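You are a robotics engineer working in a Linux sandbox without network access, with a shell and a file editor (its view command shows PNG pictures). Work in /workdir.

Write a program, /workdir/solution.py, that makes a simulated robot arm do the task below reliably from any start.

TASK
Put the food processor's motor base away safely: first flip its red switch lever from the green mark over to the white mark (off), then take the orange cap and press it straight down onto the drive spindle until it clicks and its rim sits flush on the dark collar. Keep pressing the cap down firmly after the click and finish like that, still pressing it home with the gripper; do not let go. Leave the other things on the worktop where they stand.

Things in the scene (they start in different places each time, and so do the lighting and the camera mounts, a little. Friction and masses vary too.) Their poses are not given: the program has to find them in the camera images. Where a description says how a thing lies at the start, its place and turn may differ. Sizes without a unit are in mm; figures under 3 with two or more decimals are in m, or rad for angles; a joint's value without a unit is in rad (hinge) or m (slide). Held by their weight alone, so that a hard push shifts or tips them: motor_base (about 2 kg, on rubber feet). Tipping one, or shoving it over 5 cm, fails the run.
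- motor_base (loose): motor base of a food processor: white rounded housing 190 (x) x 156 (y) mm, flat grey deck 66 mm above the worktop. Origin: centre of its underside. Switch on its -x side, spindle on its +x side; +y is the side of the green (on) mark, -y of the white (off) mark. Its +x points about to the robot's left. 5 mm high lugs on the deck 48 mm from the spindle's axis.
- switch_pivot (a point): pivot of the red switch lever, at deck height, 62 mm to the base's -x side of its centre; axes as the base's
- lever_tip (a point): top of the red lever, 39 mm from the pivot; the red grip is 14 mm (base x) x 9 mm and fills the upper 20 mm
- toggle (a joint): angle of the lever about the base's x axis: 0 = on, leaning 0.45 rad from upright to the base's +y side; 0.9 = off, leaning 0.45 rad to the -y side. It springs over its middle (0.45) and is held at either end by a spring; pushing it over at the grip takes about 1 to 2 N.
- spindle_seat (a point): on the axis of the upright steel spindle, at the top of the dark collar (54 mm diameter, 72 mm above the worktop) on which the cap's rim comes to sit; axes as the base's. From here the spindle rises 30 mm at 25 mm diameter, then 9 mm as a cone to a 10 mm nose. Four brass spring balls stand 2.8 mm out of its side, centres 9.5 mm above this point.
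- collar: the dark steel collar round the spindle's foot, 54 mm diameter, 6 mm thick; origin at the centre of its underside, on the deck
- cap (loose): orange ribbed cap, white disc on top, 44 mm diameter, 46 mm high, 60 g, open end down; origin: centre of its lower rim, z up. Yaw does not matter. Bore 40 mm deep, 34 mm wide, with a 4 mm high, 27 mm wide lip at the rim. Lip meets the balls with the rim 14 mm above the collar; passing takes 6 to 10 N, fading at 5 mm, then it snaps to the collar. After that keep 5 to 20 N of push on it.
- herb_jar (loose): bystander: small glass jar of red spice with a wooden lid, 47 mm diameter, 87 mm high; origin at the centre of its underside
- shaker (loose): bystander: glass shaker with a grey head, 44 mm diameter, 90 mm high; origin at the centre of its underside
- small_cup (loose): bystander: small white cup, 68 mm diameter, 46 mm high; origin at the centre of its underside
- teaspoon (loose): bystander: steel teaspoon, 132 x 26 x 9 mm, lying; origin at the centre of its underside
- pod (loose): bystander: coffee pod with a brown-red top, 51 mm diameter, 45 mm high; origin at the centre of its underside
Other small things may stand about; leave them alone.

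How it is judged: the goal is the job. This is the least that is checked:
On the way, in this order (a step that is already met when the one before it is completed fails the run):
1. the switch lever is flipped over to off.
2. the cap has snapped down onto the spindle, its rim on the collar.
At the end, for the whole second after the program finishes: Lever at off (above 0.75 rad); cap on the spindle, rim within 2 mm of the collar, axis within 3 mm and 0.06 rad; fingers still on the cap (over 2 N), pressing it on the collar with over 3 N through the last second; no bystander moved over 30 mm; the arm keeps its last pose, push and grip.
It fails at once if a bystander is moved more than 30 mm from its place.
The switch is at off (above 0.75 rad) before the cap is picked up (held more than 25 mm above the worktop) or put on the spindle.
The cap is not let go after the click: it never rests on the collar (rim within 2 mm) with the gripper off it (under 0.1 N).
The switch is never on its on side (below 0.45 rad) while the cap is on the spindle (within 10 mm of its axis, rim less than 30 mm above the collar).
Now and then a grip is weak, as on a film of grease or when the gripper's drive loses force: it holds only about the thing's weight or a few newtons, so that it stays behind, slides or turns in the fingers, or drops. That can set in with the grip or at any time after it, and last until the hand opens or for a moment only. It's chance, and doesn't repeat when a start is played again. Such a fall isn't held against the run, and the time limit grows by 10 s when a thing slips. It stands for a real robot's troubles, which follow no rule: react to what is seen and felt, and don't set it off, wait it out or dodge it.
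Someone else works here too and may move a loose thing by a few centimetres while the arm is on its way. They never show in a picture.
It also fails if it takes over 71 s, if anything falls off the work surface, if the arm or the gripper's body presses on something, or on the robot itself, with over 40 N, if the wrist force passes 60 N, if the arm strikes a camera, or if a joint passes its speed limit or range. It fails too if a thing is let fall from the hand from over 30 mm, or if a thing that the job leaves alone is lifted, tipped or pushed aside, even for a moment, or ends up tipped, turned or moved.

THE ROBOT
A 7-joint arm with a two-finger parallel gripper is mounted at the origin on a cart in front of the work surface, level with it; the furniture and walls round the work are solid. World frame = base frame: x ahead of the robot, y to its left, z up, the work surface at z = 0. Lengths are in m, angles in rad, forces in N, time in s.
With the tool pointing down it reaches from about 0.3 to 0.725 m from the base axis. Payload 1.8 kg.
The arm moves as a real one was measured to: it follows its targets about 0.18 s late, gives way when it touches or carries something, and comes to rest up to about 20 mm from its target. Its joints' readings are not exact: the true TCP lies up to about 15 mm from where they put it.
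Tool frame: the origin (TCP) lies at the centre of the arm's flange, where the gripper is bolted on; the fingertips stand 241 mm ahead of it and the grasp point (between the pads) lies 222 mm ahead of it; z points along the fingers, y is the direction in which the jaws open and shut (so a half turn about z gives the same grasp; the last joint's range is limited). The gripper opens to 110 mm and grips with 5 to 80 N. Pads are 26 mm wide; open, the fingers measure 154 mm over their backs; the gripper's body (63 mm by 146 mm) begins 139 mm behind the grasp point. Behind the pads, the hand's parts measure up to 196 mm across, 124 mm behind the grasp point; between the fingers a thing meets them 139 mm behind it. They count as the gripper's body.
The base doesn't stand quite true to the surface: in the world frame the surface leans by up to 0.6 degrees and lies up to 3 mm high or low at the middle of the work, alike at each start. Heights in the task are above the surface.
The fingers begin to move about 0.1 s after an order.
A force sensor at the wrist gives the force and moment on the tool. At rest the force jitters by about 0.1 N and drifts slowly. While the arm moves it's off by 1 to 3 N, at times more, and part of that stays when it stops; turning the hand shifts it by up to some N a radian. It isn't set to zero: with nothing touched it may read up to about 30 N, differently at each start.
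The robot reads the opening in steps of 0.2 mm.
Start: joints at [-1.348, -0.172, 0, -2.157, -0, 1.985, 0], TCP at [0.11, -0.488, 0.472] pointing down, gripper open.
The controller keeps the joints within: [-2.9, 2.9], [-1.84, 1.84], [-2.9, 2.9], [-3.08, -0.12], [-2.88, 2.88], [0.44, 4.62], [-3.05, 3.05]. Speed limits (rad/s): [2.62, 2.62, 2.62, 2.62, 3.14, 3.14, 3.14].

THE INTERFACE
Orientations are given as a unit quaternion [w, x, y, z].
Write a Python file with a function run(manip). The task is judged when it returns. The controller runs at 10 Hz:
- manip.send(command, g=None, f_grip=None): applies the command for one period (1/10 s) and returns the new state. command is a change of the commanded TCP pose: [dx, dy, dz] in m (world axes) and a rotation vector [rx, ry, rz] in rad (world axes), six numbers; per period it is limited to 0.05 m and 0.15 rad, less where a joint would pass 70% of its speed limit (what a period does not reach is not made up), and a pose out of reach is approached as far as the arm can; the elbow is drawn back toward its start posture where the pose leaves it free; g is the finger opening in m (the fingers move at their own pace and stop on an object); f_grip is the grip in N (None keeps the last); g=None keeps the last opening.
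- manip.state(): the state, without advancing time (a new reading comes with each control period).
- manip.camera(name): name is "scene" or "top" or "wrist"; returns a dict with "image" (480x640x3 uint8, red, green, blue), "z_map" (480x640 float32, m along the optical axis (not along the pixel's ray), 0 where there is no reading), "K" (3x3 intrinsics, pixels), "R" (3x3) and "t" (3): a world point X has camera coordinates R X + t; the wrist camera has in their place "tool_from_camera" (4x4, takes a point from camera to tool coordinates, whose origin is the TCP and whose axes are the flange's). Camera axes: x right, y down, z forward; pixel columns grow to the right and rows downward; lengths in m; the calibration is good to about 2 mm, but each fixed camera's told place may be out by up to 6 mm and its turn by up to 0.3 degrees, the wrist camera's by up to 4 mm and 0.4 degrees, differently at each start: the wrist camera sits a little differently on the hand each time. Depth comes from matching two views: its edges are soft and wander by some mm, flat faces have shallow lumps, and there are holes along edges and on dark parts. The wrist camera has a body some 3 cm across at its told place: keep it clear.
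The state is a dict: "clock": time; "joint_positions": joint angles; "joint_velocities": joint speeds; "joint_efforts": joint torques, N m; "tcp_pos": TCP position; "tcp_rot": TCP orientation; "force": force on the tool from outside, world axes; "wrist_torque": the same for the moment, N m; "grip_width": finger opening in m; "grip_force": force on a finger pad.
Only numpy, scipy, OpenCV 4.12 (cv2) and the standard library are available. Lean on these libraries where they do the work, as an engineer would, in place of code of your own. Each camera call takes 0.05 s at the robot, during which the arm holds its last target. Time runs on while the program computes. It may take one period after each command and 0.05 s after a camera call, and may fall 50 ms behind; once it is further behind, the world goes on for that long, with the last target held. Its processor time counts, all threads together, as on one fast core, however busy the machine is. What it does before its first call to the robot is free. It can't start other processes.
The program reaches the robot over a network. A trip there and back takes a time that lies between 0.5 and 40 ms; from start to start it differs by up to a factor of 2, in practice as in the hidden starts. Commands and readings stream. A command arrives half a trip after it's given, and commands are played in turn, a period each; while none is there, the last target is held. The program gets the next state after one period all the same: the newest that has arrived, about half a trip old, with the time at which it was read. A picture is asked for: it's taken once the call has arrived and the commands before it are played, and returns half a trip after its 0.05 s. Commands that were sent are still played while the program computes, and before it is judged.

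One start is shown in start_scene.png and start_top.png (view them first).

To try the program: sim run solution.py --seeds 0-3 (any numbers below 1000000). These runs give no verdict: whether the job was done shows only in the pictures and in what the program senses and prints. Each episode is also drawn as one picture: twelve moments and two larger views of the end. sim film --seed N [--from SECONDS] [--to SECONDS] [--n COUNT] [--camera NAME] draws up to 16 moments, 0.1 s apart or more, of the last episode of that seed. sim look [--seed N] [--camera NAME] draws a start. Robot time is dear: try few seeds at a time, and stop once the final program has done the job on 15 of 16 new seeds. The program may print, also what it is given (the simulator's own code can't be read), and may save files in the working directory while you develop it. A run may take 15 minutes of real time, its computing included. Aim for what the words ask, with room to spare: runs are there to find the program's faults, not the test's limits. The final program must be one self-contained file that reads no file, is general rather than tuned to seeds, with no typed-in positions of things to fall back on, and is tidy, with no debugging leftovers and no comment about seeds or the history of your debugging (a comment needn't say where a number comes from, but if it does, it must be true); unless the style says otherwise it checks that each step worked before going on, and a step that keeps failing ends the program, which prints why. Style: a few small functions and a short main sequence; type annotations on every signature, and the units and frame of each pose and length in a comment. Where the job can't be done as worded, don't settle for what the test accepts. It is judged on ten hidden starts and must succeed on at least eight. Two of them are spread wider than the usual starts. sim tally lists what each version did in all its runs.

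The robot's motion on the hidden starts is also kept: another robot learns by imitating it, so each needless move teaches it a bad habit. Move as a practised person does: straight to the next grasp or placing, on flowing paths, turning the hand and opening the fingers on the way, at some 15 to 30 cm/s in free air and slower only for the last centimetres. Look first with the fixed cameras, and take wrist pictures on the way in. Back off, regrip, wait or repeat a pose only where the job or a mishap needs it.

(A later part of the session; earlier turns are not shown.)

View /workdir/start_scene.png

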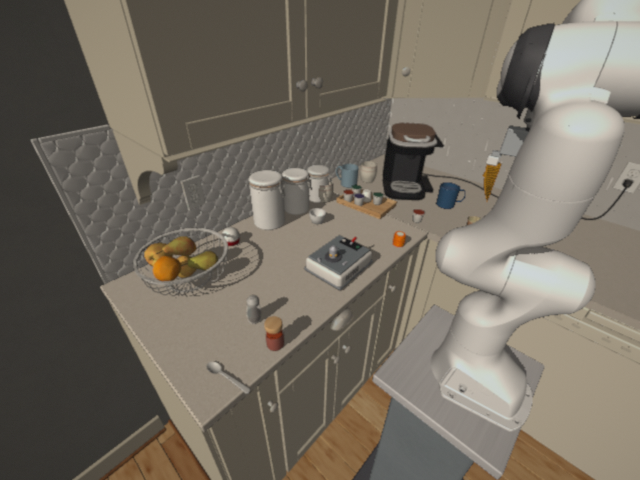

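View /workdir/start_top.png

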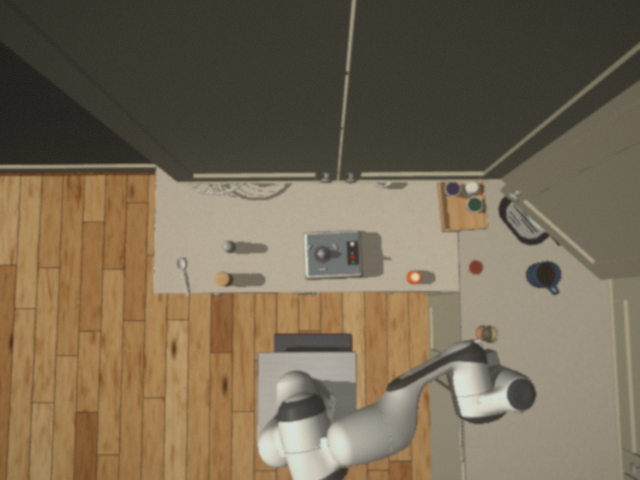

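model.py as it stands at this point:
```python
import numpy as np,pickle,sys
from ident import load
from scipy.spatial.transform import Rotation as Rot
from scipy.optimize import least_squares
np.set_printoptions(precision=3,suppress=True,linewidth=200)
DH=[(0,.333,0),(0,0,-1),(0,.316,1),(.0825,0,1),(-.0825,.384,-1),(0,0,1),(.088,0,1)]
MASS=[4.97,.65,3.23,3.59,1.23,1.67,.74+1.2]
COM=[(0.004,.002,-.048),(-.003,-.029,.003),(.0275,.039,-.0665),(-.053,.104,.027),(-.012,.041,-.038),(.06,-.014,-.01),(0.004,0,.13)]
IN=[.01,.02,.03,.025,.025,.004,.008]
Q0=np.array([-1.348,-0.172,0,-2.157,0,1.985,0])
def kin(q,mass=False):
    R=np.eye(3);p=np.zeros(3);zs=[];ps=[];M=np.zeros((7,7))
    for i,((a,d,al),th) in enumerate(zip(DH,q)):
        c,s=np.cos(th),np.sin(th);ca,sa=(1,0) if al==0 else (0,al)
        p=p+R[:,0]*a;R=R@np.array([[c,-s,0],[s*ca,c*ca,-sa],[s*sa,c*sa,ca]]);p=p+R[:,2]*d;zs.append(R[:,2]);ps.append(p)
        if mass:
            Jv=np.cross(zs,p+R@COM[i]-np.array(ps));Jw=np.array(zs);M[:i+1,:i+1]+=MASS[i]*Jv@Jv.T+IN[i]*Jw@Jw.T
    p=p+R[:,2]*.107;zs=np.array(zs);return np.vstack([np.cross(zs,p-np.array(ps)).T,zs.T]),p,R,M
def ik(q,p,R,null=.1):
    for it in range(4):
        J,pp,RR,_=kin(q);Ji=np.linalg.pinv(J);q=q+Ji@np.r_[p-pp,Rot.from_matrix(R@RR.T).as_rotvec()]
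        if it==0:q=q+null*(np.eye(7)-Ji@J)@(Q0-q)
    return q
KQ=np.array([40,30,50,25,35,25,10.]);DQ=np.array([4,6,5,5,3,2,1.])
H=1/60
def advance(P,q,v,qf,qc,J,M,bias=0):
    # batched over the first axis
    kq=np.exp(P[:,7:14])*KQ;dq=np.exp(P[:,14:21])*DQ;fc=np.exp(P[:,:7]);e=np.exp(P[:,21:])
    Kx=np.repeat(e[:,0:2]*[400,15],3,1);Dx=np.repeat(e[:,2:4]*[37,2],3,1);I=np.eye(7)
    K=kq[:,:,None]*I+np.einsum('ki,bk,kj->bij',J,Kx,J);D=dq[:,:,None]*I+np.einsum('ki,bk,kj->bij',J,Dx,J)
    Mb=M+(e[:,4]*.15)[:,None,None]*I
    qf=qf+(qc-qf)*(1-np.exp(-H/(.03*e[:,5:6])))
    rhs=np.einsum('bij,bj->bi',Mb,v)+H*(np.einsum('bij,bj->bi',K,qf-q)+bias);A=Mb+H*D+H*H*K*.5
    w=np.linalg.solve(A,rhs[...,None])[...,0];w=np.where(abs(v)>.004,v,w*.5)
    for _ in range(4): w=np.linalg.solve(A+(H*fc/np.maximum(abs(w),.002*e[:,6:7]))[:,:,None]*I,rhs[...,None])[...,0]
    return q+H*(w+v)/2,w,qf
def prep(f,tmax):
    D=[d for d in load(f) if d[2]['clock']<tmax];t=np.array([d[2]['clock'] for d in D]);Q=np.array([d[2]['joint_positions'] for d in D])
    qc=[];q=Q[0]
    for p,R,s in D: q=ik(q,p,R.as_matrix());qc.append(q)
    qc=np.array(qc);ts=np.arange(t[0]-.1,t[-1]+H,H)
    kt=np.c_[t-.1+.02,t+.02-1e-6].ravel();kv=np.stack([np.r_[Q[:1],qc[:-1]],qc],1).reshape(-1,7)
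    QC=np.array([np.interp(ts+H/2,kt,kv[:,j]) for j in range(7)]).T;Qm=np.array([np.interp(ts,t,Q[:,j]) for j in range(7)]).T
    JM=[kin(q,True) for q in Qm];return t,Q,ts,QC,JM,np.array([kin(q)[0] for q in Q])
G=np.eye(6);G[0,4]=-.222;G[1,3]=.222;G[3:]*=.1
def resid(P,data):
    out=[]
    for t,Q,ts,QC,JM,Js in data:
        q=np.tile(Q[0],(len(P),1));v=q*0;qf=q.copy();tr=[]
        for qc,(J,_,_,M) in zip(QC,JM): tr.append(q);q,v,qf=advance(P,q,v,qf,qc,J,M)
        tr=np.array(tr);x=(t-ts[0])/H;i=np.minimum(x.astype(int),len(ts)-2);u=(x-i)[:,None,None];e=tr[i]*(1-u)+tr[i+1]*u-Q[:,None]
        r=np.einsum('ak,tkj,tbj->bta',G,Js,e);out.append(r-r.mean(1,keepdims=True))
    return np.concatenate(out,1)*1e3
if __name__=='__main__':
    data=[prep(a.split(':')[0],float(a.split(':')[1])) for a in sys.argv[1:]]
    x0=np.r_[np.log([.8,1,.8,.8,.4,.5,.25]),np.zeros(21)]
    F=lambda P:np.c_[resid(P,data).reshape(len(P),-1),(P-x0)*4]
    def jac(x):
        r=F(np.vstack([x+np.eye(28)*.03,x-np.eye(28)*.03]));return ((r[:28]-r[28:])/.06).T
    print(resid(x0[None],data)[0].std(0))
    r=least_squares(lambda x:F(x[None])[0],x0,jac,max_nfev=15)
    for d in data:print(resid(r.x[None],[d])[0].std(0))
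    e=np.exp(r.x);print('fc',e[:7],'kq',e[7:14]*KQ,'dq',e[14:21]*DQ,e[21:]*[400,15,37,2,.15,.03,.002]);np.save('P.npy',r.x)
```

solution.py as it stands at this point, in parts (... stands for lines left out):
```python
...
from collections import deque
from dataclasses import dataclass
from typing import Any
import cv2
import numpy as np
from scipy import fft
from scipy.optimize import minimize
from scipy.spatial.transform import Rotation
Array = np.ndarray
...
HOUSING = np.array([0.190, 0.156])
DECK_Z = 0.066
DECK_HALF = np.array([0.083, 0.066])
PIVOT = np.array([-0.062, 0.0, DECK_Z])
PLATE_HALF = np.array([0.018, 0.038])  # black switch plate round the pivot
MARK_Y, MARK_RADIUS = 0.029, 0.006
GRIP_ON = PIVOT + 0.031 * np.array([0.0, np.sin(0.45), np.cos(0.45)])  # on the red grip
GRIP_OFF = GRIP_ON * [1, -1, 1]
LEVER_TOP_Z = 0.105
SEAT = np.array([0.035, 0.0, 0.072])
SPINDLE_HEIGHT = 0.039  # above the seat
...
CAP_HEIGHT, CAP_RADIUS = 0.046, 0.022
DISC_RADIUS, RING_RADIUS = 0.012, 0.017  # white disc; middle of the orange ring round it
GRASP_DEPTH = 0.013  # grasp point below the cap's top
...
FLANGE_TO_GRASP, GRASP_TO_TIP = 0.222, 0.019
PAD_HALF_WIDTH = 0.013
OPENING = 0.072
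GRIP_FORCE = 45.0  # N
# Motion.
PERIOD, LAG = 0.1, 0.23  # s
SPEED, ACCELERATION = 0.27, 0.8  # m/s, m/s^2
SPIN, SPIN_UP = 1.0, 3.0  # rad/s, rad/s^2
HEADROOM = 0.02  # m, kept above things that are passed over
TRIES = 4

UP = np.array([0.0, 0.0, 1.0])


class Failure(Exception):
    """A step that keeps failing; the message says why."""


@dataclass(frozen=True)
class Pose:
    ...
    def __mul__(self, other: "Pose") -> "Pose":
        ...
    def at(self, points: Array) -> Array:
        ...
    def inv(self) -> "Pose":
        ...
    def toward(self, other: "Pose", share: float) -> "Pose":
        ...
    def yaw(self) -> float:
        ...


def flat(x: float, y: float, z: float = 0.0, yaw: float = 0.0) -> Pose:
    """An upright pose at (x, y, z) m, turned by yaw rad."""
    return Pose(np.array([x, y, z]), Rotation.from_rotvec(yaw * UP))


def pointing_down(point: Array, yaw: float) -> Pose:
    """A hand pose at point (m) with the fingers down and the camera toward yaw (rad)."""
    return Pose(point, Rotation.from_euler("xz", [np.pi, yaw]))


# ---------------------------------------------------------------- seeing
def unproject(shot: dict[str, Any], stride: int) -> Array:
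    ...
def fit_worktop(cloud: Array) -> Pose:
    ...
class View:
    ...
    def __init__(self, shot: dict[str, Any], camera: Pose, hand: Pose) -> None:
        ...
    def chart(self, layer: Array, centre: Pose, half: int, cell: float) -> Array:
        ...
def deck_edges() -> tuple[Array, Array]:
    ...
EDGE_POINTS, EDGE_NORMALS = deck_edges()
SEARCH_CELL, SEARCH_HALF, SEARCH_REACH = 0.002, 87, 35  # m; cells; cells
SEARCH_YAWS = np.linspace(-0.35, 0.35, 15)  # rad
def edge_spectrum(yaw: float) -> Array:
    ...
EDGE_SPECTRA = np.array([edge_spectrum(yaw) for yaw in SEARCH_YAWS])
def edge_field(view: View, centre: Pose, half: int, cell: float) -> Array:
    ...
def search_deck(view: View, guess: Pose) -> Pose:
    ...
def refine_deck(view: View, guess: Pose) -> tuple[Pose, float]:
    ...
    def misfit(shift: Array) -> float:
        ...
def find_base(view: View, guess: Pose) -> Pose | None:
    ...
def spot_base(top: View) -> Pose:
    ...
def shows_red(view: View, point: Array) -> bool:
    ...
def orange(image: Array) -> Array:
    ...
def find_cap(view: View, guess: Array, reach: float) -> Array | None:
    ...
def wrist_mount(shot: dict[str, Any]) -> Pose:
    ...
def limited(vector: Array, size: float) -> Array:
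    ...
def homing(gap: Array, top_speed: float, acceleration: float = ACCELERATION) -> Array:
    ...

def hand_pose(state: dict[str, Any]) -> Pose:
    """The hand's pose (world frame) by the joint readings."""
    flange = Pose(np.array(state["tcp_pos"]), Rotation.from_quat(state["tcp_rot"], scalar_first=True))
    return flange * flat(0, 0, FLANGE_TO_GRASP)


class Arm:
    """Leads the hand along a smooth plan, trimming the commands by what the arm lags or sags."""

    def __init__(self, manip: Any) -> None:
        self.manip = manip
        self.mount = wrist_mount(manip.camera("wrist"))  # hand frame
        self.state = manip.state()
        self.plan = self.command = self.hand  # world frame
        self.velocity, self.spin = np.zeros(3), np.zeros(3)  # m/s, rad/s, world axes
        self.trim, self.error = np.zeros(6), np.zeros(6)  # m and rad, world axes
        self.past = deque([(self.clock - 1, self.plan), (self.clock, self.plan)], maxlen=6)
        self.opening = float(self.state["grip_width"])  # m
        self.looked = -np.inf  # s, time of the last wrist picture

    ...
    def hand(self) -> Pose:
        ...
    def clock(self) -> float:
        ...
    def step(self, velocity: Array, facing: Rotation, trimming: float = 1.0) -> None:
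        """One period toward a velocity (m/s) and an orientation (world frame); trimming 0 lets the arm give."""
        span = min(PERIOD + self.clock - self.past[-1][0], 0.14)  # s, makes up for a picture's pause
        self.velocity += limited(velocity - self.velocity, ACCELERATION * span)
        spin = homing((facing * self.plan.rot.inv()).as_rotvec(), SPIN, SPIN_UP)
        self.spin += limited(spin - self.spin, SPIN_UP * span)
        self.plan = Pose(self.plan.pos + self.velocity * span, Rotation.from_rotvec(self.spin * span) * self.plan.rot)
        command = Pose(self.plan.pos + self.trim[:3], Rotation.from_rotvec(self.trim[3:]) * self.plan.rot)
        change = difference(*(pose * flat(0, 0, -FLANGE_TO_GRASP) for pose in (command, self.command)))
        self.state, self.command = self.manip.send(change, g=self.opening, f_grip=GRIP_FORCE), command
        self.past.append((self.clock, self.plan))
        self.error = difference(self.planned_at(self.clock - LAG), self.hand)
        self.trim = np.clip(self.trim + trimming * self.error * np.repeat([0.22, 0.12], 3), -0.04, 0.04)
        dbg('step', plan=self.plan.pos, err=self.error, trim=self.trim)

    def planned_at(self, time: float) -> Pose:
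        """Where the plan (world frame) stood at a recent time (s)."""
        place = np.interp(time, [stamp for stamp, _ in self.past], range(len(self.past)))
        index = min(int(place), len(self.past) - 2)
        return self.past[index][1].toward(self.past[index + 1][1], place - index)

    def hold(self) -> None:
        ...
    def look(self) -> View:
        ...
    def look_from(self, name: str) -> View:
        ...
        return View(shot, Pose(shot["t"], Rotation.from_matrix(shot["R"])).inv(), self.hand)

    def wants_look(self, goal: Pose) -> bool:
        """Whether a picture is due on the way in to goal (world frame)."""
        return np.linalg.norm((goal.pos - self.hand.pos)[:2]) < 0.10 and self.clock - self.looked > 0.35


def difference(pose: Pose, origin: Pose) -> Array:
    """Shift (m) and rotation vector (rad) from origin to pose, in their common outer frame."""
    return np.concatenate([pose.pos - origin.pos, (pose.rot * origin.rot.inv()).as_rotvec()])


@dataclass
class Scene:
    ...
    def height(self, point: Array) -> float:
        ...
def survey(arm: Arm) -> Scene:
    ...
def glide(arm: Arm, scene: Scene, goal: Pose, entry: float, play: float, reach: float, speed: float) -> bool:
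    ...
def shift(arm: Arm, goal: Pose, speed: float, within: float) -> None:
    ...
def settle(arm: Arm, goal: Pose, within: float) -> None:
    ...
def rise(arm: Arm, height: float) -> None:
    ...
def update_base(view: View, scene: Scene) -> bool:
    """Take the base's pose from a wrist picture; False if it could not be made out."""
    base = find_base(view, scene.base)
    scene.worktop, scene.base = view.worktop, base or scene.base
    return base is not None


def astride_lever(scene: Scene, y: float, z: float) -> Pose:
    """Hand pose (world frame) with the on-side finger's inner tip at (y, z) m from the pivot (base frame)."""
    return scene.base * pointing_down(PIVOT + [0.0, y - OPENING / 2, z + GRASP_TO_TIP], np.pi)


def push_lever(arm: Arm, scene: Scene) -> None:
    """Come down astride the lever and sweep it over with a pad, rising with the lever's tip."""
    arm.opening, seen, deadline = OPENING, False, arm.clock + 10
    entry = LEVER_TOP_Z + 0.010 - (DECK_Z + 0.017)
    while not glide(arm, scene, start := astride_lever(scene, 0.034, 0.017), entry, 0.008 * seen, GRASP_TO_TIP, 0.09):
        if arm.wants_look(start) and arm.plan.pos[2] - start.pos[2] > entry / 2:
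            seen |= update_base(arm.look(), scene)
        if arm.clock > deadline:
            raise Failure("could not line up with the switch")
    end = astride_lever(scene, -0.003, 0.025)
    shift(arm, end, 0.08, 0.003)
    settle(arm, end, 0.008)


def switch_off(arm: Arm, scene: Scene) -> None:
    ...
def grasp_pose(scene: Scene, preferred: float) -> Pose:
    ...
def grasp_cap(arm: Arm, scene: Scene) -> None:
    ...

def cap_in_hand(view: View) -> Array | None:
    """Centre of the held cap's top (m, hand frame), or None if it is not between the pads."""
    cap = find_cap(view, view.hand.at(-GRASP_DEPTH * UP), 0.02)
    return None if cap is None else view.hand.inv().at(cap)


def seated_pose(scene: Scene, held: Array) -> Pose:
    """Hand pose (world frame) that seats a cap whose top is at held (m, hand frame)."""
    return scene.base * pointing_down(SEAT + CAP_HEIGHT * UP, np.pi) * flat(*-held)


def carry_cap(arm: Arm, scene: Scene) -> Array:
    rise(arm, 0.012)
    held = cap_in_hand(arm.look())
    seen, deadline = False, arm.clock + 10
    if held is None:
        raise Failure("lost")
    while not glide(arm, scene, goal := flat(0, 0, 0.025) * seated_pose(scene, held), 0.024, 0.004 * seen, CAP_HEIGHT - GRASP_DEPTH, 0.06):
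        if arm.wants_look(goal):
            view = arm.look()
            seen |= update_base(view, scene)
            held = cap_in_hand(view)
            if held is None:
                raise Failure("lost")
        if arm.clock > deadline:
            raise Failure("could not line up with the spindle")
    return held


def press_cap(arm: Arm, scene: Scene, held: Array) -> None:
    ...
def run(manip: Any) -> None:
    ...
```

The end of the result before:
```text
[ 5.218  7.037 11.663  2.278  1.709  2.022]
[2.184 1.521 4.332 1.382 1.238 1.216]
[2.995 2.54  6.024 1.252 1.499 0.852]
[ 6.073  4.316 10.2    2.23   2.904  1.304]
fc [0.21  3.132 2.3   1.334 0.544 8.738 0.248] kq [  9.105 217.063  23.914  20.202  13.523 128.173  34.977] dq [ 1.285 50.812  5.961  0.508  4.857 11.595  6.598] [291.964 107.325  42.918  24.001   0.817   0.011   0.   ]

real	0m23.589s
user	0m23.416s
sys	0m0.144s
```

```bash
cd /workdir; python3 - <<'E'
s=open('model.py').read()
s=s.replace("""        for qc,(J,_,_,M) in zip(QC,JM): tr.append(q);q,v,qf=advance(P,q,v,qf,qc,J,M)""",
"""        dl=.06*np.exp(P[:,28]);QD=np.array([np.interp(ts[:,None]-dl,ts,QC[:,j]) for j in range(7)]).transpose(1,2,0)
        for qc,(J,_,_,M) in zip(QD,JM): tr.append(q);q,v,qf=advance(P,q,v,qf,qc,J,M)""")
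s=s.replace("np.zeros(21)","np.zeros(22)").replace("np.eye(28)","np.eye(29)").replace("r[:28]-r[28:]","r[:29]-r[29:]").replace(".03,.002])",".03,.002,.06])").replace("(P-x0)*4","(P-x0)*6")
s+="""    for d in data[2:]:
        R=resid(r.x[None],[d])[0]
        for t,x in zip(d[0][::2],R[::2]):print(round(t,2),x.round(1))
"""
open('model.py','w').write(s)
E
time OMP_NUM_THREADS=1 python3 model.py logs/p1.pkl:99 logs/f367cdaa.pkl:99 logs/2d7380ac.pkl:12.4
```

```text
[ 3.838  3.824 10.456  2.051  1.699  0.986]
[2.202 1.756 4.408 1.225 1.399 1.127]
[2.827 2.282 6.296 1.34  1.543 0.786]
[ 5.856  4.147 11.016  2.625  2.825  1.032]
fc [0.598 1.905 0.849 0.99  0.633 5.872 0.514] kq [ 50.886 138.174  57.36   13.823  17.575  71.56    8.519] dq [ 2.83  30.02   7.711  0.66   3.929  2.371  0.652] [304.137  88.188  48.567  16.982   0.43    0.016   0.      0.014]
0.28 [ 0.7 -1.  -4.3 -0.5  0.3  0.4]
0.48 [ 0.7  1.1 -1.5 -0.9 -0.3 -0.2]
0.68 [-3.9  3.2  1.9 -1.5 -0.5  0.8]
0.88 [-5.9  4.  -1.4 -1.1 -0.1  0.6]
1.08 [-2.2  3.6 -6.5 -0.9  0.1  0. ]
1.28 [  0.3   1.  -10.1  -1.1  -0.3  -0.6]
1.48 [  0.1  -2.1 -11.3  -1.   -0.8  -0.9]
1.68 [ 2.4 -4.9 -9.6 -1.1 -1.6 -0.9]
1.88 [ 2.7 -1.8 -4.5  0.2 -1.1 -1. ]
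2.08 [ 0.2  1.9  1.   1.3 -0.2 -1.1]
2.28 [ 1.9 -1.5  2.9  0.4 -0.1 -1. ]
2.55 [ 3.6  2.5  7.1  0.5 -0.6 -1.1]
2.75 [ 4.3  3.7 10.6  0.7 -0.8 -1.2]
3.02 [ 5.7  0.2 15.3  0.1 -1.4 -1.2]
3.22 [ 6.5  3.1 10.3  0.7 -1.1 -0.6]
3.42 [ 5.9  2.4  7.   0.5 -1.2 -0.6]
3.62 [ 5.7  2.2  9.8 -0.  -1.5 -0.8]
3.82 [ 4.8  2.4  8.   0.  -0.6 -0.7]
4.02 [ 3.6  1.6  1.5  0.1  0.7 -0.6]
4.22 [ 2.9  0.5 -2.3 -0.3  1.4 -0.7]
4.42 [-0.2  1.8 -3.7 -0.3  1.8 -0.7]
4.62 [ 1.1  1.  -2.9 -0.6  0.3 -0.8]
4.82 [-0.2  2.2 -3.3 -0.5 -0.9 -1.3]
5.08 [ 3.4  5.3 -1.4  0.7 -1.   0.8]
5.28 [ 5.6  2.5  0.   1.1 -2.3  1.1]
5.48 [ 3.4 -1.4  1.5  2.  -3.1  0.3]
5.68 [ 2.9 -2.1  6.2  3.1 -3.6 -0.5]
5.88 [ 4.   1.3  9.7  4.1 -3.8 -0.7]
6.08 [ 2.9  2.5  6.7  3.7 -2.8 -0.6]
6.28 [-1.9 -3.5  5.1  0.7  0.5 -0.5]
6.55 [-4.9 -8.  -7.6 -2.9  3.5 -0.4]
6.75 [-11.5  -5.6 -20.2  -5.2   5.4   0.6]
7.02 [-14.   -1.5 -20.   -5.4   5.3   1.7]
7.22 [-11.8  -1.3 -16.4  -4.9   4.3   2.3]
7.42 [ -8.7  -4.8 -16.   -4.5   4.    2. ]
7.62 [ -8.   -6.1 -11.9  -3.9   3.6   1.6]
7.82 [-7.2 -6.1 -8.7 -3.5  3.4  1.4]
8.02 [-5.9 -6.  -8.6 -3.2  3.4  1.2]
8.22 [-5.1 -5.7 -7.3 -2.9  3.4  1. ]
8.42 [-5.8 -5.2 -5.8 -2.4  3.4  0.7]
8.62 [-6.6 -4.6 -6.  -2.2  3.5  0.5]
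8.82 [-6.9 -4.7 -7.2 -2.3  3.6  0.7]
9.02 [-6.8 -4.4 -7.7 -2.3  3.7  0.9]
9.22 [-8.3 -4.1 -5.7 -2.   3.7  0.8]
9.48 [ -7.6  -3.7 -17.4  -1.3   2.7   0.7]
9.68 [ -3.5  -6.7 -17.3  -0.9   2.1  -1.9]
9.88 [ -1.3  -4.7 -10.2   1.    1.3  -1. ]
10.07 [ 0.3 -1.1 -5.6  3.  -0.3  0.6]
10.28 [ 0.3  2.4  2.   4.2 -1.9  1.3]
10.54 [ 4.   7.4 12.9  4.8 -4.5  2. ]
10.74 [ 7.9  4.4 15.8  4.9 -5.3  1.3]
11.01 [10.6  6.1 20.4  4.3 -5.7  1.5]
11.21 [ 7.9  7.9 19.8  3.8 -4.9  0.6]
11.48 [ 6.9  8.7 20.7  3.3 -3.8 -0.6]
11.68 [ 8.5  6.9 21.5  3.2 -3.4 -1.2]
11.94 [ 8.5  4.6 19.8  3.1 -3.  -1.4]
12.14 [ 7.6  4.1 17.8  2.8 -2.5 -1.4]

real	0m22.422s
user	0m22.177s
sys	0m0.228s
```

```bash
cd /workdir; python3 - <<'E'
s=open('model.py').read()
s=s.replace("for p,R,s in D: q=ik(q,p,R.as_matrix());qc.append(q)","for k,(p,R,s) in enumerate(D): qc.append(ik(Q[min(k+2,len(Q)-1)],p,R.as_matrix(),0))")
s=s[:s.index("    for d in data[2:]")]
s+="""    print(data[2][1][::8])
    D=load('logs/2d7380ac.pkl')[:len(data[2][1])]
    for null in (0,.05,.1,.2,.4,.8):
        q=Q0;o=[]
        for p,R,_ in D: q=ik(q,p,R.as_matrix(),null);o.append(q)
        print(null,(np.array(o)[:-2]-data[2][1][2:]).std(0))
"""
open('model.py','w').write(s)
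E
time OMP_NUM_THREADS=1 python3 model.py logs/p1.pkl:99 logs/f367cdaa.pkl:99 logs/2d7380ac.pkl:12.4
```

```text
[2.791 1.606 1.029 0.54  0.803 0.839]
[1.139 0.946 0.555 0.242 0.452 0.222]
[1.007 0.876 0.826 0.34  0.242 0.212]
[1.396 1.145 1.031 0.388 0.522 0.356]
fc [0.604 1.041 0.595 0.864 0.943 0.869 0.474] kq [27.438 29.386 37.798 22.7   46.717 21.156  9.583] dq [5.261 6.854 5.579 6.23  4.395 1.365 0.968] [346.965  13.887  30.586   1.799   0.081   0.026   0.002   0.05 ]
[[-1.348 -0.166  0.    -2.156  0.     1.985  0.   ]
 [-1.244 -0.393  0.209 -2.363  0.088  1.977  0.736]
 [-0.974 -0.521  0.413 -2.488  0.213  1.991  1.188]
 [-0.755 -0.168  0.585 -2.401  0.132  2.26   1.636]
 [-0.623 -0.051  0.468 -2.396  0.022  2.361  1.733]
 [-0.513  0.019  0.348 -2.317 -0.034  2.373  1.762]
 [-0.39  -0.093  0.281 -2.184 -0.012  2.12   1.685]
 [-0.064 -0.124  0.355 -2.215  0.017  2.106  1.287]
 [ 0.161  0.224  0.349 -2.084 -0.121  2.314  1.006]
 [ 0.258  0.342  0.246 -2.087 -0.14   2.434  0.993]
 [ 0.319  0.333  0.182 -2.109 -0.137  2.455  0.993]
 [ 0.36   0.238  0.143 -2.118 -0.085  2.403  0.966]
 [ 0.26  -0.06  -0.029 -2.22  -0.035  2.19   1.248]
 [ 0.126 -0.1   -0.083 -2.305 -0.03   2.209  1.872]
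 [ 0.102 -0.07  -0.069 -2.293 -0.021  2.242  1.937]]
0 [0.414 0.147 0.406 0.025 0.302 0.041 0.2  ]
0.05 [0.21  0.057 0.21  0.025 0.149 0.02  0.097]
0.1 [0.226 0.049 0.224 0.025 0.132 0.018 0.085]
0.2 [0.26  0.047 0.257 0.025 0.127 0.017 0.082]
0.4 [0.285 0.048 0.28  0.025 0.127 0.017 0.084]
0.8 [0.295 0.049 0.289 0.024 0.128 0.017 0.086]

real	0m19.588s
user	0m19.377s
sys	0m0.188s
```

```bash
cd /workdir; python3 - <<'E'
s=open('model.py').read()
s=s.replace("(P-x0)*6","(P-x0)*np.r_[[4]*7,[200]*7,[10]*7,200,200,[6]*6]").replace("(0,.05,.1,.2,.4,.8)","(.005,.01,.02,.03,.04)")
open('model.py','w').write(s)
E
OMP_NUM_THREADS=1 python3 model.py logs/p1.pkl:99 logs/f367cdaa.pkl:99 logs/2d7380ac.pkl:12.4 | grep -v '^ \[';for a in logs/f367cdaa.pkl:99 logs/2d7380ac.pkl:12.4; do OMP_NUM_THREADS=1 python3 - <<E
import model,sys,numpy as np
from model import *
x=np.load('P.npy');a='$a';data=[prep(a.split(':')[0],float(a.split(':')[1]))]
F=lambda P:np.c_[resid(np.c_[P,np.tile(x[7:],(len(P),1))],data).reshape(len(P),-1),(P-x[:7])*3]
r=least_squares(lambda y:F(y[None])[0],x[:7],lambda y:((F(y+np.eye(7)*.03)-F(y-np.eye(7)*.03))/.06).T,max_nfev=8);print(np.exp(r.x))
E
done
```

```text
[2.791 1.606 1.029 0.54  0.803 0.839]
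[1.19  1.066 0.594 0.257 0.467 0.243]
[0.986 0.972 0.814 0.327 0.228 0.275]
[1.289 1.379 0.982 0.39  0.505 0.43 ]
fc [0.782 1.131 0.652 0.965 0.752 0.999 0.525] kq [39.937 30.    49.933 24.993 35.085 24.995 10.003] dq [5.8   6.783 6.006 6.562 3.126 1.556 0.968] [397.582  15.014  34.214   1.776   0.088   0.02    0.002   0.063]
[[-1.348 -0.166  0.    -2.156  0.     1.985  0.   ]
0.005 [0.336 0.108 0.335 0.025 0.247 0.036 0.162]
0.01 [0.288 0.092 0.288 0.025 0.22  0.032 0.144]
0.02 [0.242 0.076 0.243 0.025 0.189 0.026 0.123]
0.03 [0.221 0.067 0.222 0.025 0.17  0.023 0.11 ]
0.04 [0.213 0.061 0.213 0.025 0.157 0.021 0.102]
[0.711 1.229 0.816 0.986 0.728 0.969 0.45 ]
[0.394 1.166 0.466 1.025 0.798 0.9   0.535]
```

```bash
cd /workdir; cat > bed.py <<'E'
import numpy as np,pickle,sys,itertools
from model import *
from multiprocessing import Pool
src=open('solution.py').read()
S={'__name__':'__main__'};exec(src+"\ndef dbg(*a,**k):pass\n",S)
Pose,flat,pd=S['Pose'],S['flat'],S['pointing_down']
X=np.load('P.npy');W=np.array([1,1,1,1,1,1,1.])
shot=pickle.load(open('data/s0.pkl','rb'))['wrist']
class Fake:
    def __init__(s,rng):
        s.P=X[None].copy();s.P[0,:7]+=rng.normal(0,.15,7);s.bias=rng.normal(0,1,7)*[0,.6,0,.5,.1,.1,0]
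        s.q=Q0[None].copy();s.v=s.q*0;s.qf=s.q.copy();s.qc=Q0.copy();s.t=0;s.buf=[Q0]*5;s.tr=[]
    def adv(s,qs):
        for q in qs:
            s.buf.append(q);J,p,R,M=kin(s.q[0],True);s.q,s.v,s.qf=advance(s.P,s.q,s.v,s.qf,s.buf.pop(0),J,M,s.bias);s.t+=H
    def state(s):
        J,p,R,_=kin(s.q[0]);return dict(clock=s.t,joint_positions=s.q[0].copy(),joint_velocities=s.v[0].copy(),tcp_pos=p,tcp_rot=Rot.from_matrix(R).as_quat(scalar_first=True),grip_width=.11,grip_force=45,force=np.zeros(3))
    def send(s,c,g=None,f_grip=None):
        J,p,R,_=kin(s.qc);q=ik(s.qc,p+c[:3],Rot.from_rotvec(c[3:]).as_matrix()@R,.03);s.adv([s.qc+(q-s.qc)*(i+.5)/6 for i in range(6)]);s.qc=q;return s.state()
    def camera(s,n): s.adv([s.qc]*4);return shot
def trial(seed,verbose=False):
    rng=np.random.default_rng(seed);m=Fake(rng);arm=S['Arm'](m);u=rng.uniform
    base=flat(u(.43,.53),u(-.14,.06),0,np.pi/2+u(-.4,.4));cap=np.array([u(.39,.53),rng.choice([u(.15,.38),u(-.42,-.3)]),.046])
    g=np.mgrid[-.09:.09:.01,-.07:.07:.01].reshape(2,-1).T
    sc=S['Scene'](flat(0,0),base,cap,np.vstack([base.at(np.c_[g,g[:,0]*0+.066]),base.at(np.array([[.035,0,.105],[-.062,0,.09]]))]))
    out=[];step=arm.step;rec=[]
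    def st(*a,**k):
        step(*a,**k);rec.append((arm.hand.pos,arm.error.copy()))
        if verbose:print(round(arm.clock,2),(arm.hand.pos*1e3).round(),(arm.velocity*1e3).round(),(arm.error*1e3).round(),(arm.trim*1e3).round())
    arm.step=st
    def go(goal,entry,play,reach,speed):
        t=arm.clock;n=len(rec)
        while not S['glide'](arm,sc,goal,entry,play,reach,speed) and arm.clock<t+8:
            if arm.wants_look(goal): m.camera('');arm.state=m.state();arm.looked=arm.clock
        t1=arm.clock;S['settle'](arm,goal,.005)
        low=[np.linalg.norm((p-goal.pos)[:2]) for p,e in rec[n:] if p[2]-goal.pos[2]<entry and np.linalg.norm((p-goal.pos)[:2])<.03]
        out.extend([arm.clock-t,max(low)*1e3,low[-1]*1e3])
        if verbose:print('arrived',goal.pos*1e3)
    go(S['astride_lever'](sc,.034,.017),.032,.008,.019,.09)
    end=S['astride_lever'](sc,-.003,.025);S['shift'](arm,end,.08,.003);S['settle'](arm,end,.008);S['rise'](arm,.028)
    go(pd(cap-[0,0,.013],base.yaw-np.pi+u(0,1.2)),.044,.008,.019,.11)
    for _ in range(2):arm.hold()
    S['rise'](arm,.012)
    go(flat(0,0,.025)*S['seated_pose'](sc,np.array([0,0,-.013])),.024,.004,.033,.06)
    E=np.array([e for p,e in rec]);return np.r_[out,np.sqrt((E**2).mean(0))*1e3]
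def job(a):
    S.update(a[1]);return trial(a[0])
if __name__=='__main__':
    np.set_printoptions(precision=1)
    if sys.argv[1]=='v': S.update(eval(sys.argv[3]) if len(sys.argv)>3 else {});trial(int(sys.argv[2]),True);sys.exit()
    with Pool(4) as p:
        for cfg in eval(sys.argv[1]):
            r=np.array(p.map(job,[(i,cfg) for i in range(16)]));print(cfg,'\n  mean',r.mean(0),'\n  max ',r.max(0))
E
export OMP_NUM_THREADS=1 OPENBLAS_NUM_THREADS=1; time python3 bed.py '[{}]'
python3 - <<'E'
s=open('solution.py').read()
s=s.replace('''UP = np.array([0.0, 0.0, 1.0])
''','''# Arm: modified Denavit-Hartenberg rows (a m, d m, alpha rad), and a spring-and-friction model of its drives.
LINKS = [(0, 0.333, 0), (0, 0, -np.pi / 2), (0, 0.316, np.pi / 2), (0.0825, 0, np.pi / 2),
         (-0.0825, 0.384, -np.pi / 2), (0, 0, np.pi / 2), (0.088, 0.107, np.pi / 2)]
JOINT_STIFFNESS = np.diag([40.0, 30, 50, 25, 35, 25, 10])  # N m/rad
FLANGE_STIFFNESS = np.diag([400.0, 400, 400, 15, 15, 15])  # N/m, N m/rad
JOINT_DAMPING = np.diag([5.8, 6.8, 6.0, 6.5, 3.1, 1.6, 1.0])  # N m s/rad
FLANGE_DAMPING = np.diag([34.0, 34, 34, 1.8, 1.8, 1.8])  # N s/m, N m s/rad
JOINT_FRICTION = np.array([0.7, 1.1, 0.65, 0.95, 0.75, 0.95, 0.5])  # N m
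FF,EPS,DECAY,KE,KI,KR,FD,TD,NS=1,.004,.9,0,.22,.12,0,.15,1

UP = np.array([0.0, 0.0, 1.0])
''')
s=s.replace('''class Arm:
''','''def jacobian(joints: Array) -> Array:
    """Flange velocity and spin (m/s, rad/s, world axes) per joint speed, at joint angles (rad)."""
    frames = [flat(0, 0)]
    for (a, d, alpha), angle in zip(LINKS, joints):
        frames.append(frames[-1] * Pose(np.array([a, 0, 0]), Rotation.from_euler("x", alpha)) * flat(0, 0, d, angle))
    axes = np.array([frame.rot.apply(UP) for frame in frames[1:]])
    arms = np.array([frames[-1].pos - frame.pos for frame in frames[1:]])
    return np.hstack([np.cross(axes, arms), axes]).T


class Arm:
''')
s=s.replace('''        command = Pose(self.plan.pos + self.trim[:3], Rotation.from_rotvec(self.trim[3:]) * self.plan.rot)
        change = difference(*(pose * flat(0, 0, -FLANGE_TO_GRASP) for pose in (command, self.command)))
''','''        flange = nudged(self.plan, self.trim) * flat(0, 0, -FLANGE_TO_GRASP)
        command = nudged(flange, self.drag(trimming))
        change = difference(command, self.command)
''')
s=s.replace("self.plan = self.command = self.hand  # world frame","self.plan = self.hand  # world frame\n        self.command = self.plan * flat(0, 0, -FLANGE_TO_GRASP)\n        self.sliding = np.zeros(7)")
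s=s.replace("np.repeat([0.22, 0.12], 3)","np.repeat([KI, KR], 3)")
s=s.replace('''    def planned_at(''','''    def drag(self, trimming: float) -> Array:
        J = jacobian(self.state["joint_positions"])
        inverse = np.linalg.pinv(J)
        def speeds(velocity, spin):
            twist = np.concatenate([velocity + np.cross(spin, self.plan.rot.apply(-FLANGE_TO_GRASP * UP)), spin])
            now = self.state["joint_velocities"]
            return NS*now + inverse @ (twist - NS*J @ now)
        qd = speeds(self.velocity, self.spin)
        qe = speeds(self.velocity + KE * trimming * self.error[:3], self.spin + KE * trimming * self.error[3:])
        self.sliding = np.clip(DECAY * self.sliding + qe * PERIOD / EPS, -1, 1)
        K = JOINT_STIFFNESS + J.T @ FLANGE_STIFFNESS @ J
        D = JOINT_DAMPING + J.T @ FLANGE_DAMPING @ J
        return J @ (np.linalg.solve(K, FF * JOINT_FRICTION * self.sliding + FD * D @ qd) - FD * TD * qd)

    def planned_at(''')
s=s.replace('''def difference(''','''def nudged(pose: Pose, change: Array) -> Pose:
    """The pose after a shift (m) and a rotation vector (rad), both in its outer frame."""
    return Pose(pose.pos + change[:3], Rotation.from_rotvec(change[3:]) * pose.rot)


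def difference(''')
open('solution.py','w').write(s)
E
python3 bed.py '[dict(FF=1,EPS=.004,DECAY=.9,KE=0,KI=.22,KR=.12,FD=0,TD=.15,LAG=.23)|d for d in [{},dict(LAG=.2),dict(FD=1),dict(FD=1,TD=.12,LAG=.2),dict(FD=1,TD=.12,LAG=.17),dict(FD=1,TD=.12,LAG=.23)]]'
```

```text
{} 
  mean [ 3.9  8.4  3.7  3.4  8.8  2.9  3.7  7.6  4.3  7.   5.4  3.7 17.1 12.5 11.3] 
  max  [ 4.5 10.2  4.8  4.2 11.8  4.   4.2 13.1  4.9  7.9  7.8  5.4 82.3 32.2 15.8]
{'FF': 1, 'EPS': 0.004, 'DECAY': 0.9, 'KE': 0, 'KI': 0.22, 'KR': 0.12, 'FD': 0, 'TD': 0.15, 'LAG': 0.23} 
  mean [ 3.3  5.4  3.5  2.7  6.6  3.3  3.8  7.9  3.8  4.9  4.8  3.  11.5  7.1  8.1] 
  max  [ 3.7  8.3  5.   3.1 14.4  4.7  5.8 11.1  4.8  6.   5.9  3.4 17.6 10.4 11.1]
{'FF': 1, 'EPS': 0.004, 'DECAY': 0.9, 'KE': 0, 'KI': 0.22, 'KR': 0.12, 'FD': 0, 'TD': 0.15, 'LAG': 0.2} 
  mean [ 3.7  7.1  3.9  2.8  7.5  3.6  3.2  6.   3.3  4.7  4.2  4.  12.4  6.7  6.2] 
  max  [ 4.   9.3  4.8  3.5 16.6  4.7  4.9 11.5  4.9  5.7  5.5  4.8 21.5 10.5  9.2]
{'FF': 1, 'EPS': 0.004, 'DECAY': 0.9, 'KE': 0, 'KI': 0.22, 'KR': 0.12, 'FD': 1, 'TD': 0.15, 'LAG': 0.23} 
  mean [ 3.8 11.4  3.2  2.7 11.8  3.4  3.   6.6  3.2  3.8  3.9  4.2 10.1  5.6  8.4] 
  max  [ 4.  13.3  4.   3.2 19.4  5.   5.6 11.2  5.   4.5  5.2  4.7 21.   8.6 13.1]
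{'FF': 1, 'EPS': 0.004, 'DECAY': 0.9, 'KE': 0, 'KI': 0.22, 'KR': 0.12, 'FD': 1, 'TD': 0.12, 'LAG': 0.2} 
  mean [ 3.7 11.2  3.1  2.7 11.5  2.9  3.2  7.3  3.   3.9  3.9  4.4 10.2  5.8  8.4] 
  max  [ 4.  13.5  4.2  4.  18.1  4.4  5.5 11.8  4.8  4.8  5.1  5.1 20.6  8.7 12.2]
{'FF': 1, 'EPS': 0.004, 'DECAY': 0.9, 'KE': 0, 'KI': 0.22, 'KR': 0.12, 'FD': 1, 'TD': 0.12, 'LAG': 0.17} 
  mean [ 4.5 17.5  3.3  3.5 17.3  3.3  4.  12.1  3.1  5.2  6.1  6.3 10.1  6.6 16.5] 
  max  [ 5.  19.9  6.   4.2 20.1  4.6  5.6 18.7  4.9  5.9  7.2  7.5 20.1  9.  22.1]
{'FF': 1, 'EPS': 0.004, 'DECAY': 0.9, 'KE': 0, 'KI': 0.22, 'KR': 0.12, 'FD': 1, 'TD': 0.12, 'LAG': 0.23} 
  mean [ 3.2  5.7  3.4  2.5  6.3  2.6  2.9  4.7  2.5  3.1  3.3  3.1 10.1  5.2  6.4] 
  max  [ 3.3  7.   4.7  3.  14.6  3.9  4.4 10.8  4.7  4.2  5.2  3.4 19.6  9.1  8.8]

real	0m4.197s
user	0m12.686s
sys	0m1.819s
```

```bash
cd /workdir; export OMP_NUM_THREADS=1 OPENBLAS_NUM_THREADS=1; python3 - <<'E'
s=open('solution.py').read()
s=s.replace("FF,EPS,DECAY,KE,KI,KR,FD,TD,NS=1,.004,.9,0,.22,.12,0,.15,1","FF,EPS,DECAY,KE,KI,KR,FD,TD,NS,KA,KP,SM=1,.004,.9,0,.22,.12,0,.15,1,0,0,0")
s=s.replace("        self.velocity += limited(velocity - self.velocity, ACCELERATION * span)","        dv = limited(velocity - self.velocity, ACCELERATION * span)\n        self.velocity += dv")
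s=s.replace("nudged(self.plan, self.trim)","nudged(self.plan, self.trim + np.r_[KA*dv/span+KP*trimming*self.error[:3],0,0,0])")
s=s.replace("self.planned_at(self.clock - LAG)","self.planned_at(self.clock - LAG-SM).toward(self.planned_at(self.clock - LAG+SM),.5)").replace("maxlen=6","maxlen=7")
open('solution.py','w').write(s)
E
cat > opt.py <<'E'
from bed import *
import sys
np.set_printoptions(precision=1)
names='FF EPS DECAY KE KI KR FD TD LAG NS KA KP SM'.split()
mu=np.array([1,.004,.9,.3,.15,.1,1,.12,.24,.7,.005,.1,.05]);sd=np.array([.15,.002,.07,.5,.07,.05,.3,.03,.02,.3,.008,.2,.04])
lo=[0,.0005,0,0,0,0,0,0,.1,0,-.01,0,0];hi=[2,.03,1,3,.5,.5,1.2,.3,.35,1,.05,1,.15]
rng=np.random.default_rng(0)
def cost(r): m=r.mean(0);return m[[0,3,6]].sum()+.25*m[1]+.25*m[4]+.6*m[7]+.2*m[[2,5,8]].sum()+.1*m[9:12].sum()
with Pool(4) as p:
  for g in range(12):
    Xs=np.clip(mu+sd*rng.normal(size=(28,len(mu))),lo,hi)
    R=np.array(p.map(job,[(g*8+i,dict(zip(names,x))) for x in Xs for i in range(8)])).reshape(28,8,-1)
    c=np.array([cost(r) for r in R]);e=np.argsort(c)[:7];mu=Xs[e].mean(0);sd=.6*sd+.45*Xs[e].std(0)
    print(g,c[e].mean().round(2),{n:round(float(v),4) for n,v in zip(names,mu)},R[e].mean((0,1)),flush=True)
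E
time python3 opt.py
```

```text
0 15.78 {'FF': 1.0611, 'EPS': 0.0043, 'DECAY': 0.9147, 'KE': 0.4308, 'KI': 0.0908, 'KR': 0.0959, 'FD': 0.7471, 'TD': 0.1299, 'LAG': 0.2384, 'NS': 0.6997, 'KA': 0.0033, 'KP': 0.1262, 'SM': 0.0518} [ 3.2  4.   2.5  2.6  4.9  2.4  2.6  4.4  2.6  3.   3.9  2.7 10.4  5.5  7.1]
1 15.43 {'FF': 1.1056, 'EPS': 0.0037, 'DECAY': 0.9221, 'KE': 0.4117, 'KI': 0.0385, 'KR': 0.0708, 'FD': 0.7993, 'TD': 0.1366, 'LAG': 0.2396, 'NS': 0.744, 'KA': 0.0059, 'KP': 0.1357, 'SM': 0.0519} [3.3 4.1 2.6 2.5 3.7 2.5 2.8 3.9 2.1 3.4 4.3 2.8 9.1 5.5 9.5]
2 13.92 {'FF': 1.0852, 'EPS': 0.0035, 'DECAY': 0.9018, 'KE': 0.3572, 'KI': 0.0231, 'KR': 0.0625, 'FD': 0.5961, 'TD': 0.1417, 'LAG': 0.2303, 'NS': 0.7764, 'KA': 0.0062, 'KP': 0.2226, 'SM': 0.0372} [ 3.2  3.5  2.1  2.5  5.1  2.2  2.4  2.6  1.8  2.9  3.4  2.4 10.4  7.   6.1]
3 13.53 {'FF': 1.0901, 'EPS': 0.0028, 'DECAY': 0.9074, 'KE': 0.4222, 'KI': 0.0427, 'KR': 0.0649, 'FD': 0.571, 'TD': 0.1555, 'LAG': 0.2284, 'NS': 0.8406, 'KA': 0.0078, 'KP': 0.1855, 'SM': 0.0317} [3.2 3.6 2.2 2.4 4.1 1.9 2.5 2.6 1.6 3.2 3.1 2.3 8.3 5.6 6. ]
4 13.9 {'FF': 1.0377, 'EPS': 0.003, 'DECAY': 0.9115, 'KE': 0.5362, 'KI': 0.0451, 'KR': 0.0539, 'FD': 0.5161, 'TD': 0.1441, 'LAG': 0.2239, 'NS': 0.766, 'KA': 0.0055, 'KP': 0.1948, 'SM': 0.0459} [ 3.2  4.   1.8  2.5  5.   2.   2.4  2.6  1.8  3.3  3.   2.5 10.9  6.5  5.9]
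5 13.63 {'FF': 1.0637, 'EPS': 0.0036, 'DECAY': 0.8963, 'KE': 0.6449, 'KI': 0.0291, 'KR': 0.0605, 'FD': 0.3835, 'TD': 0.1479, 'LAG': 0.215, 'NS': 0.7163, 'KA': 0.0057, 'KP': 0.1598, 'SM': 0.0486} [ 3.2  3.1  1.8  2.8  3.8  1.7  2.4  2.8  1.5  3.2  3.4  2.5 11.3  8.1  5.2]
6 13.79 {'FF': 1.0363, 'EPS': 0.0037, 'DECAY': 0.8824, 'KE': 0.6883, 'KI': 0.0372, 'KR': 0.0515, 'FD': 0.2462, 'TD': 0.1422, 'LAG': 0.2176, 'NS': 0.6836, 'KA': 0.0041, 'KP': 0.1902, 'SM': 0.0583} [ 3.2  3.5  1.9  2.5  3.4  2.4  2.4  3.1  1.2  3.5  3.8  2.4 12.4  8.   5.8]
7 14.31 {'FF': 1.0495, 'EPS': 0.0043, 'DECAY': 0.8639, 'KE': 0.523, 'KI': 0.0177, 'KR': 0.0431, 'FD': 0.3001, 'TD': 0.1291, 'LAG': 0.2154, 'NS': 0.7003, 'KA': 0.0033, 'KP': 0.2871, 'SM': 0.0517} [ 3.2  3.4  2.1  2.6  5.3  2.4  2.5  2.9  1.7  3.4  3.2  2.5 12.2  7.5  5.2]
8 12.68 {'FF': 1.0206, 'EPS': 0.0045, 'DECAY': 0.8578, 'KE': 0.6574, 'KI': 0.0182, 'KR': 0.069, 'FD': 0.3633, 'TD': 0.1313, 'LAG': 0.2106, 'NS': 0.7533, 'KA': 0.0044, 'KP': 0.3281, 'SM': 0.0762} [3.1 3.  1.9 2.4 3.7 1.9 2.3 2.3 1.2 2.9 2.6 2.5 9.3 6.  4.7]
9 13.56 {'FF': 0.9114, 'EPS': 0.0034, 'DECAY': 0.8331, 'KE': 0.6666, 'KI': 0.0263, 'KR': 0.0738, 'FD': 0.3356, 'TD': 0.1124, 'LAG': 0.2059, 'NS': 0.7712, 'KA': 0.0042, 'KP': 0.3462, 'SM': 0.0725} [ 3.2  3.6  1.9  2.6  4.1  2.4  2.3  2.5  1.4  3.   3.2  2.5 12.1  8.2  6.2]
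10 12.66 {'FF': 0.9663, 'EPS': 0.0033, 'DECAY': 0.8497, 'KE': 0.6717, 'KI': 0.0216, 'KR': 0.0664, 'FD': 0.3958, 'TD': 0.1112, 'LAG': 0.2022, 'NS': 0.7806, 'KA': 0.0044, 'KP': 0.288, 'SM': 0.0768} [3.1 2.4 1.7 2.3 3.8 1.3 2.4 2.6 1.4 2.9 2.5 2.6 9.8 6.1 5.3]
11 13.18 {'FF': 0.9599, 'EPS': 0.0031, 'DECAY': 0.8605, 'KE': 0.6799, 'KI': 0.0296, 'KR': 0.0723, 'FD': 0.3633, 'TD': 0.1108, 'LAG': 0.2013, 'NS': 0.8418, 'KA': 0.0053, 'KP': 0.3383, 'SM': 0.0898} [3.  2.8 1.8 2.5 5.  1.9 2.4 2.4 1.3 2.9 2.8 2.6 9.3 6.5 6.8]

real	8m37.007s
user	33m22.003s
sys	0m22.287s
```

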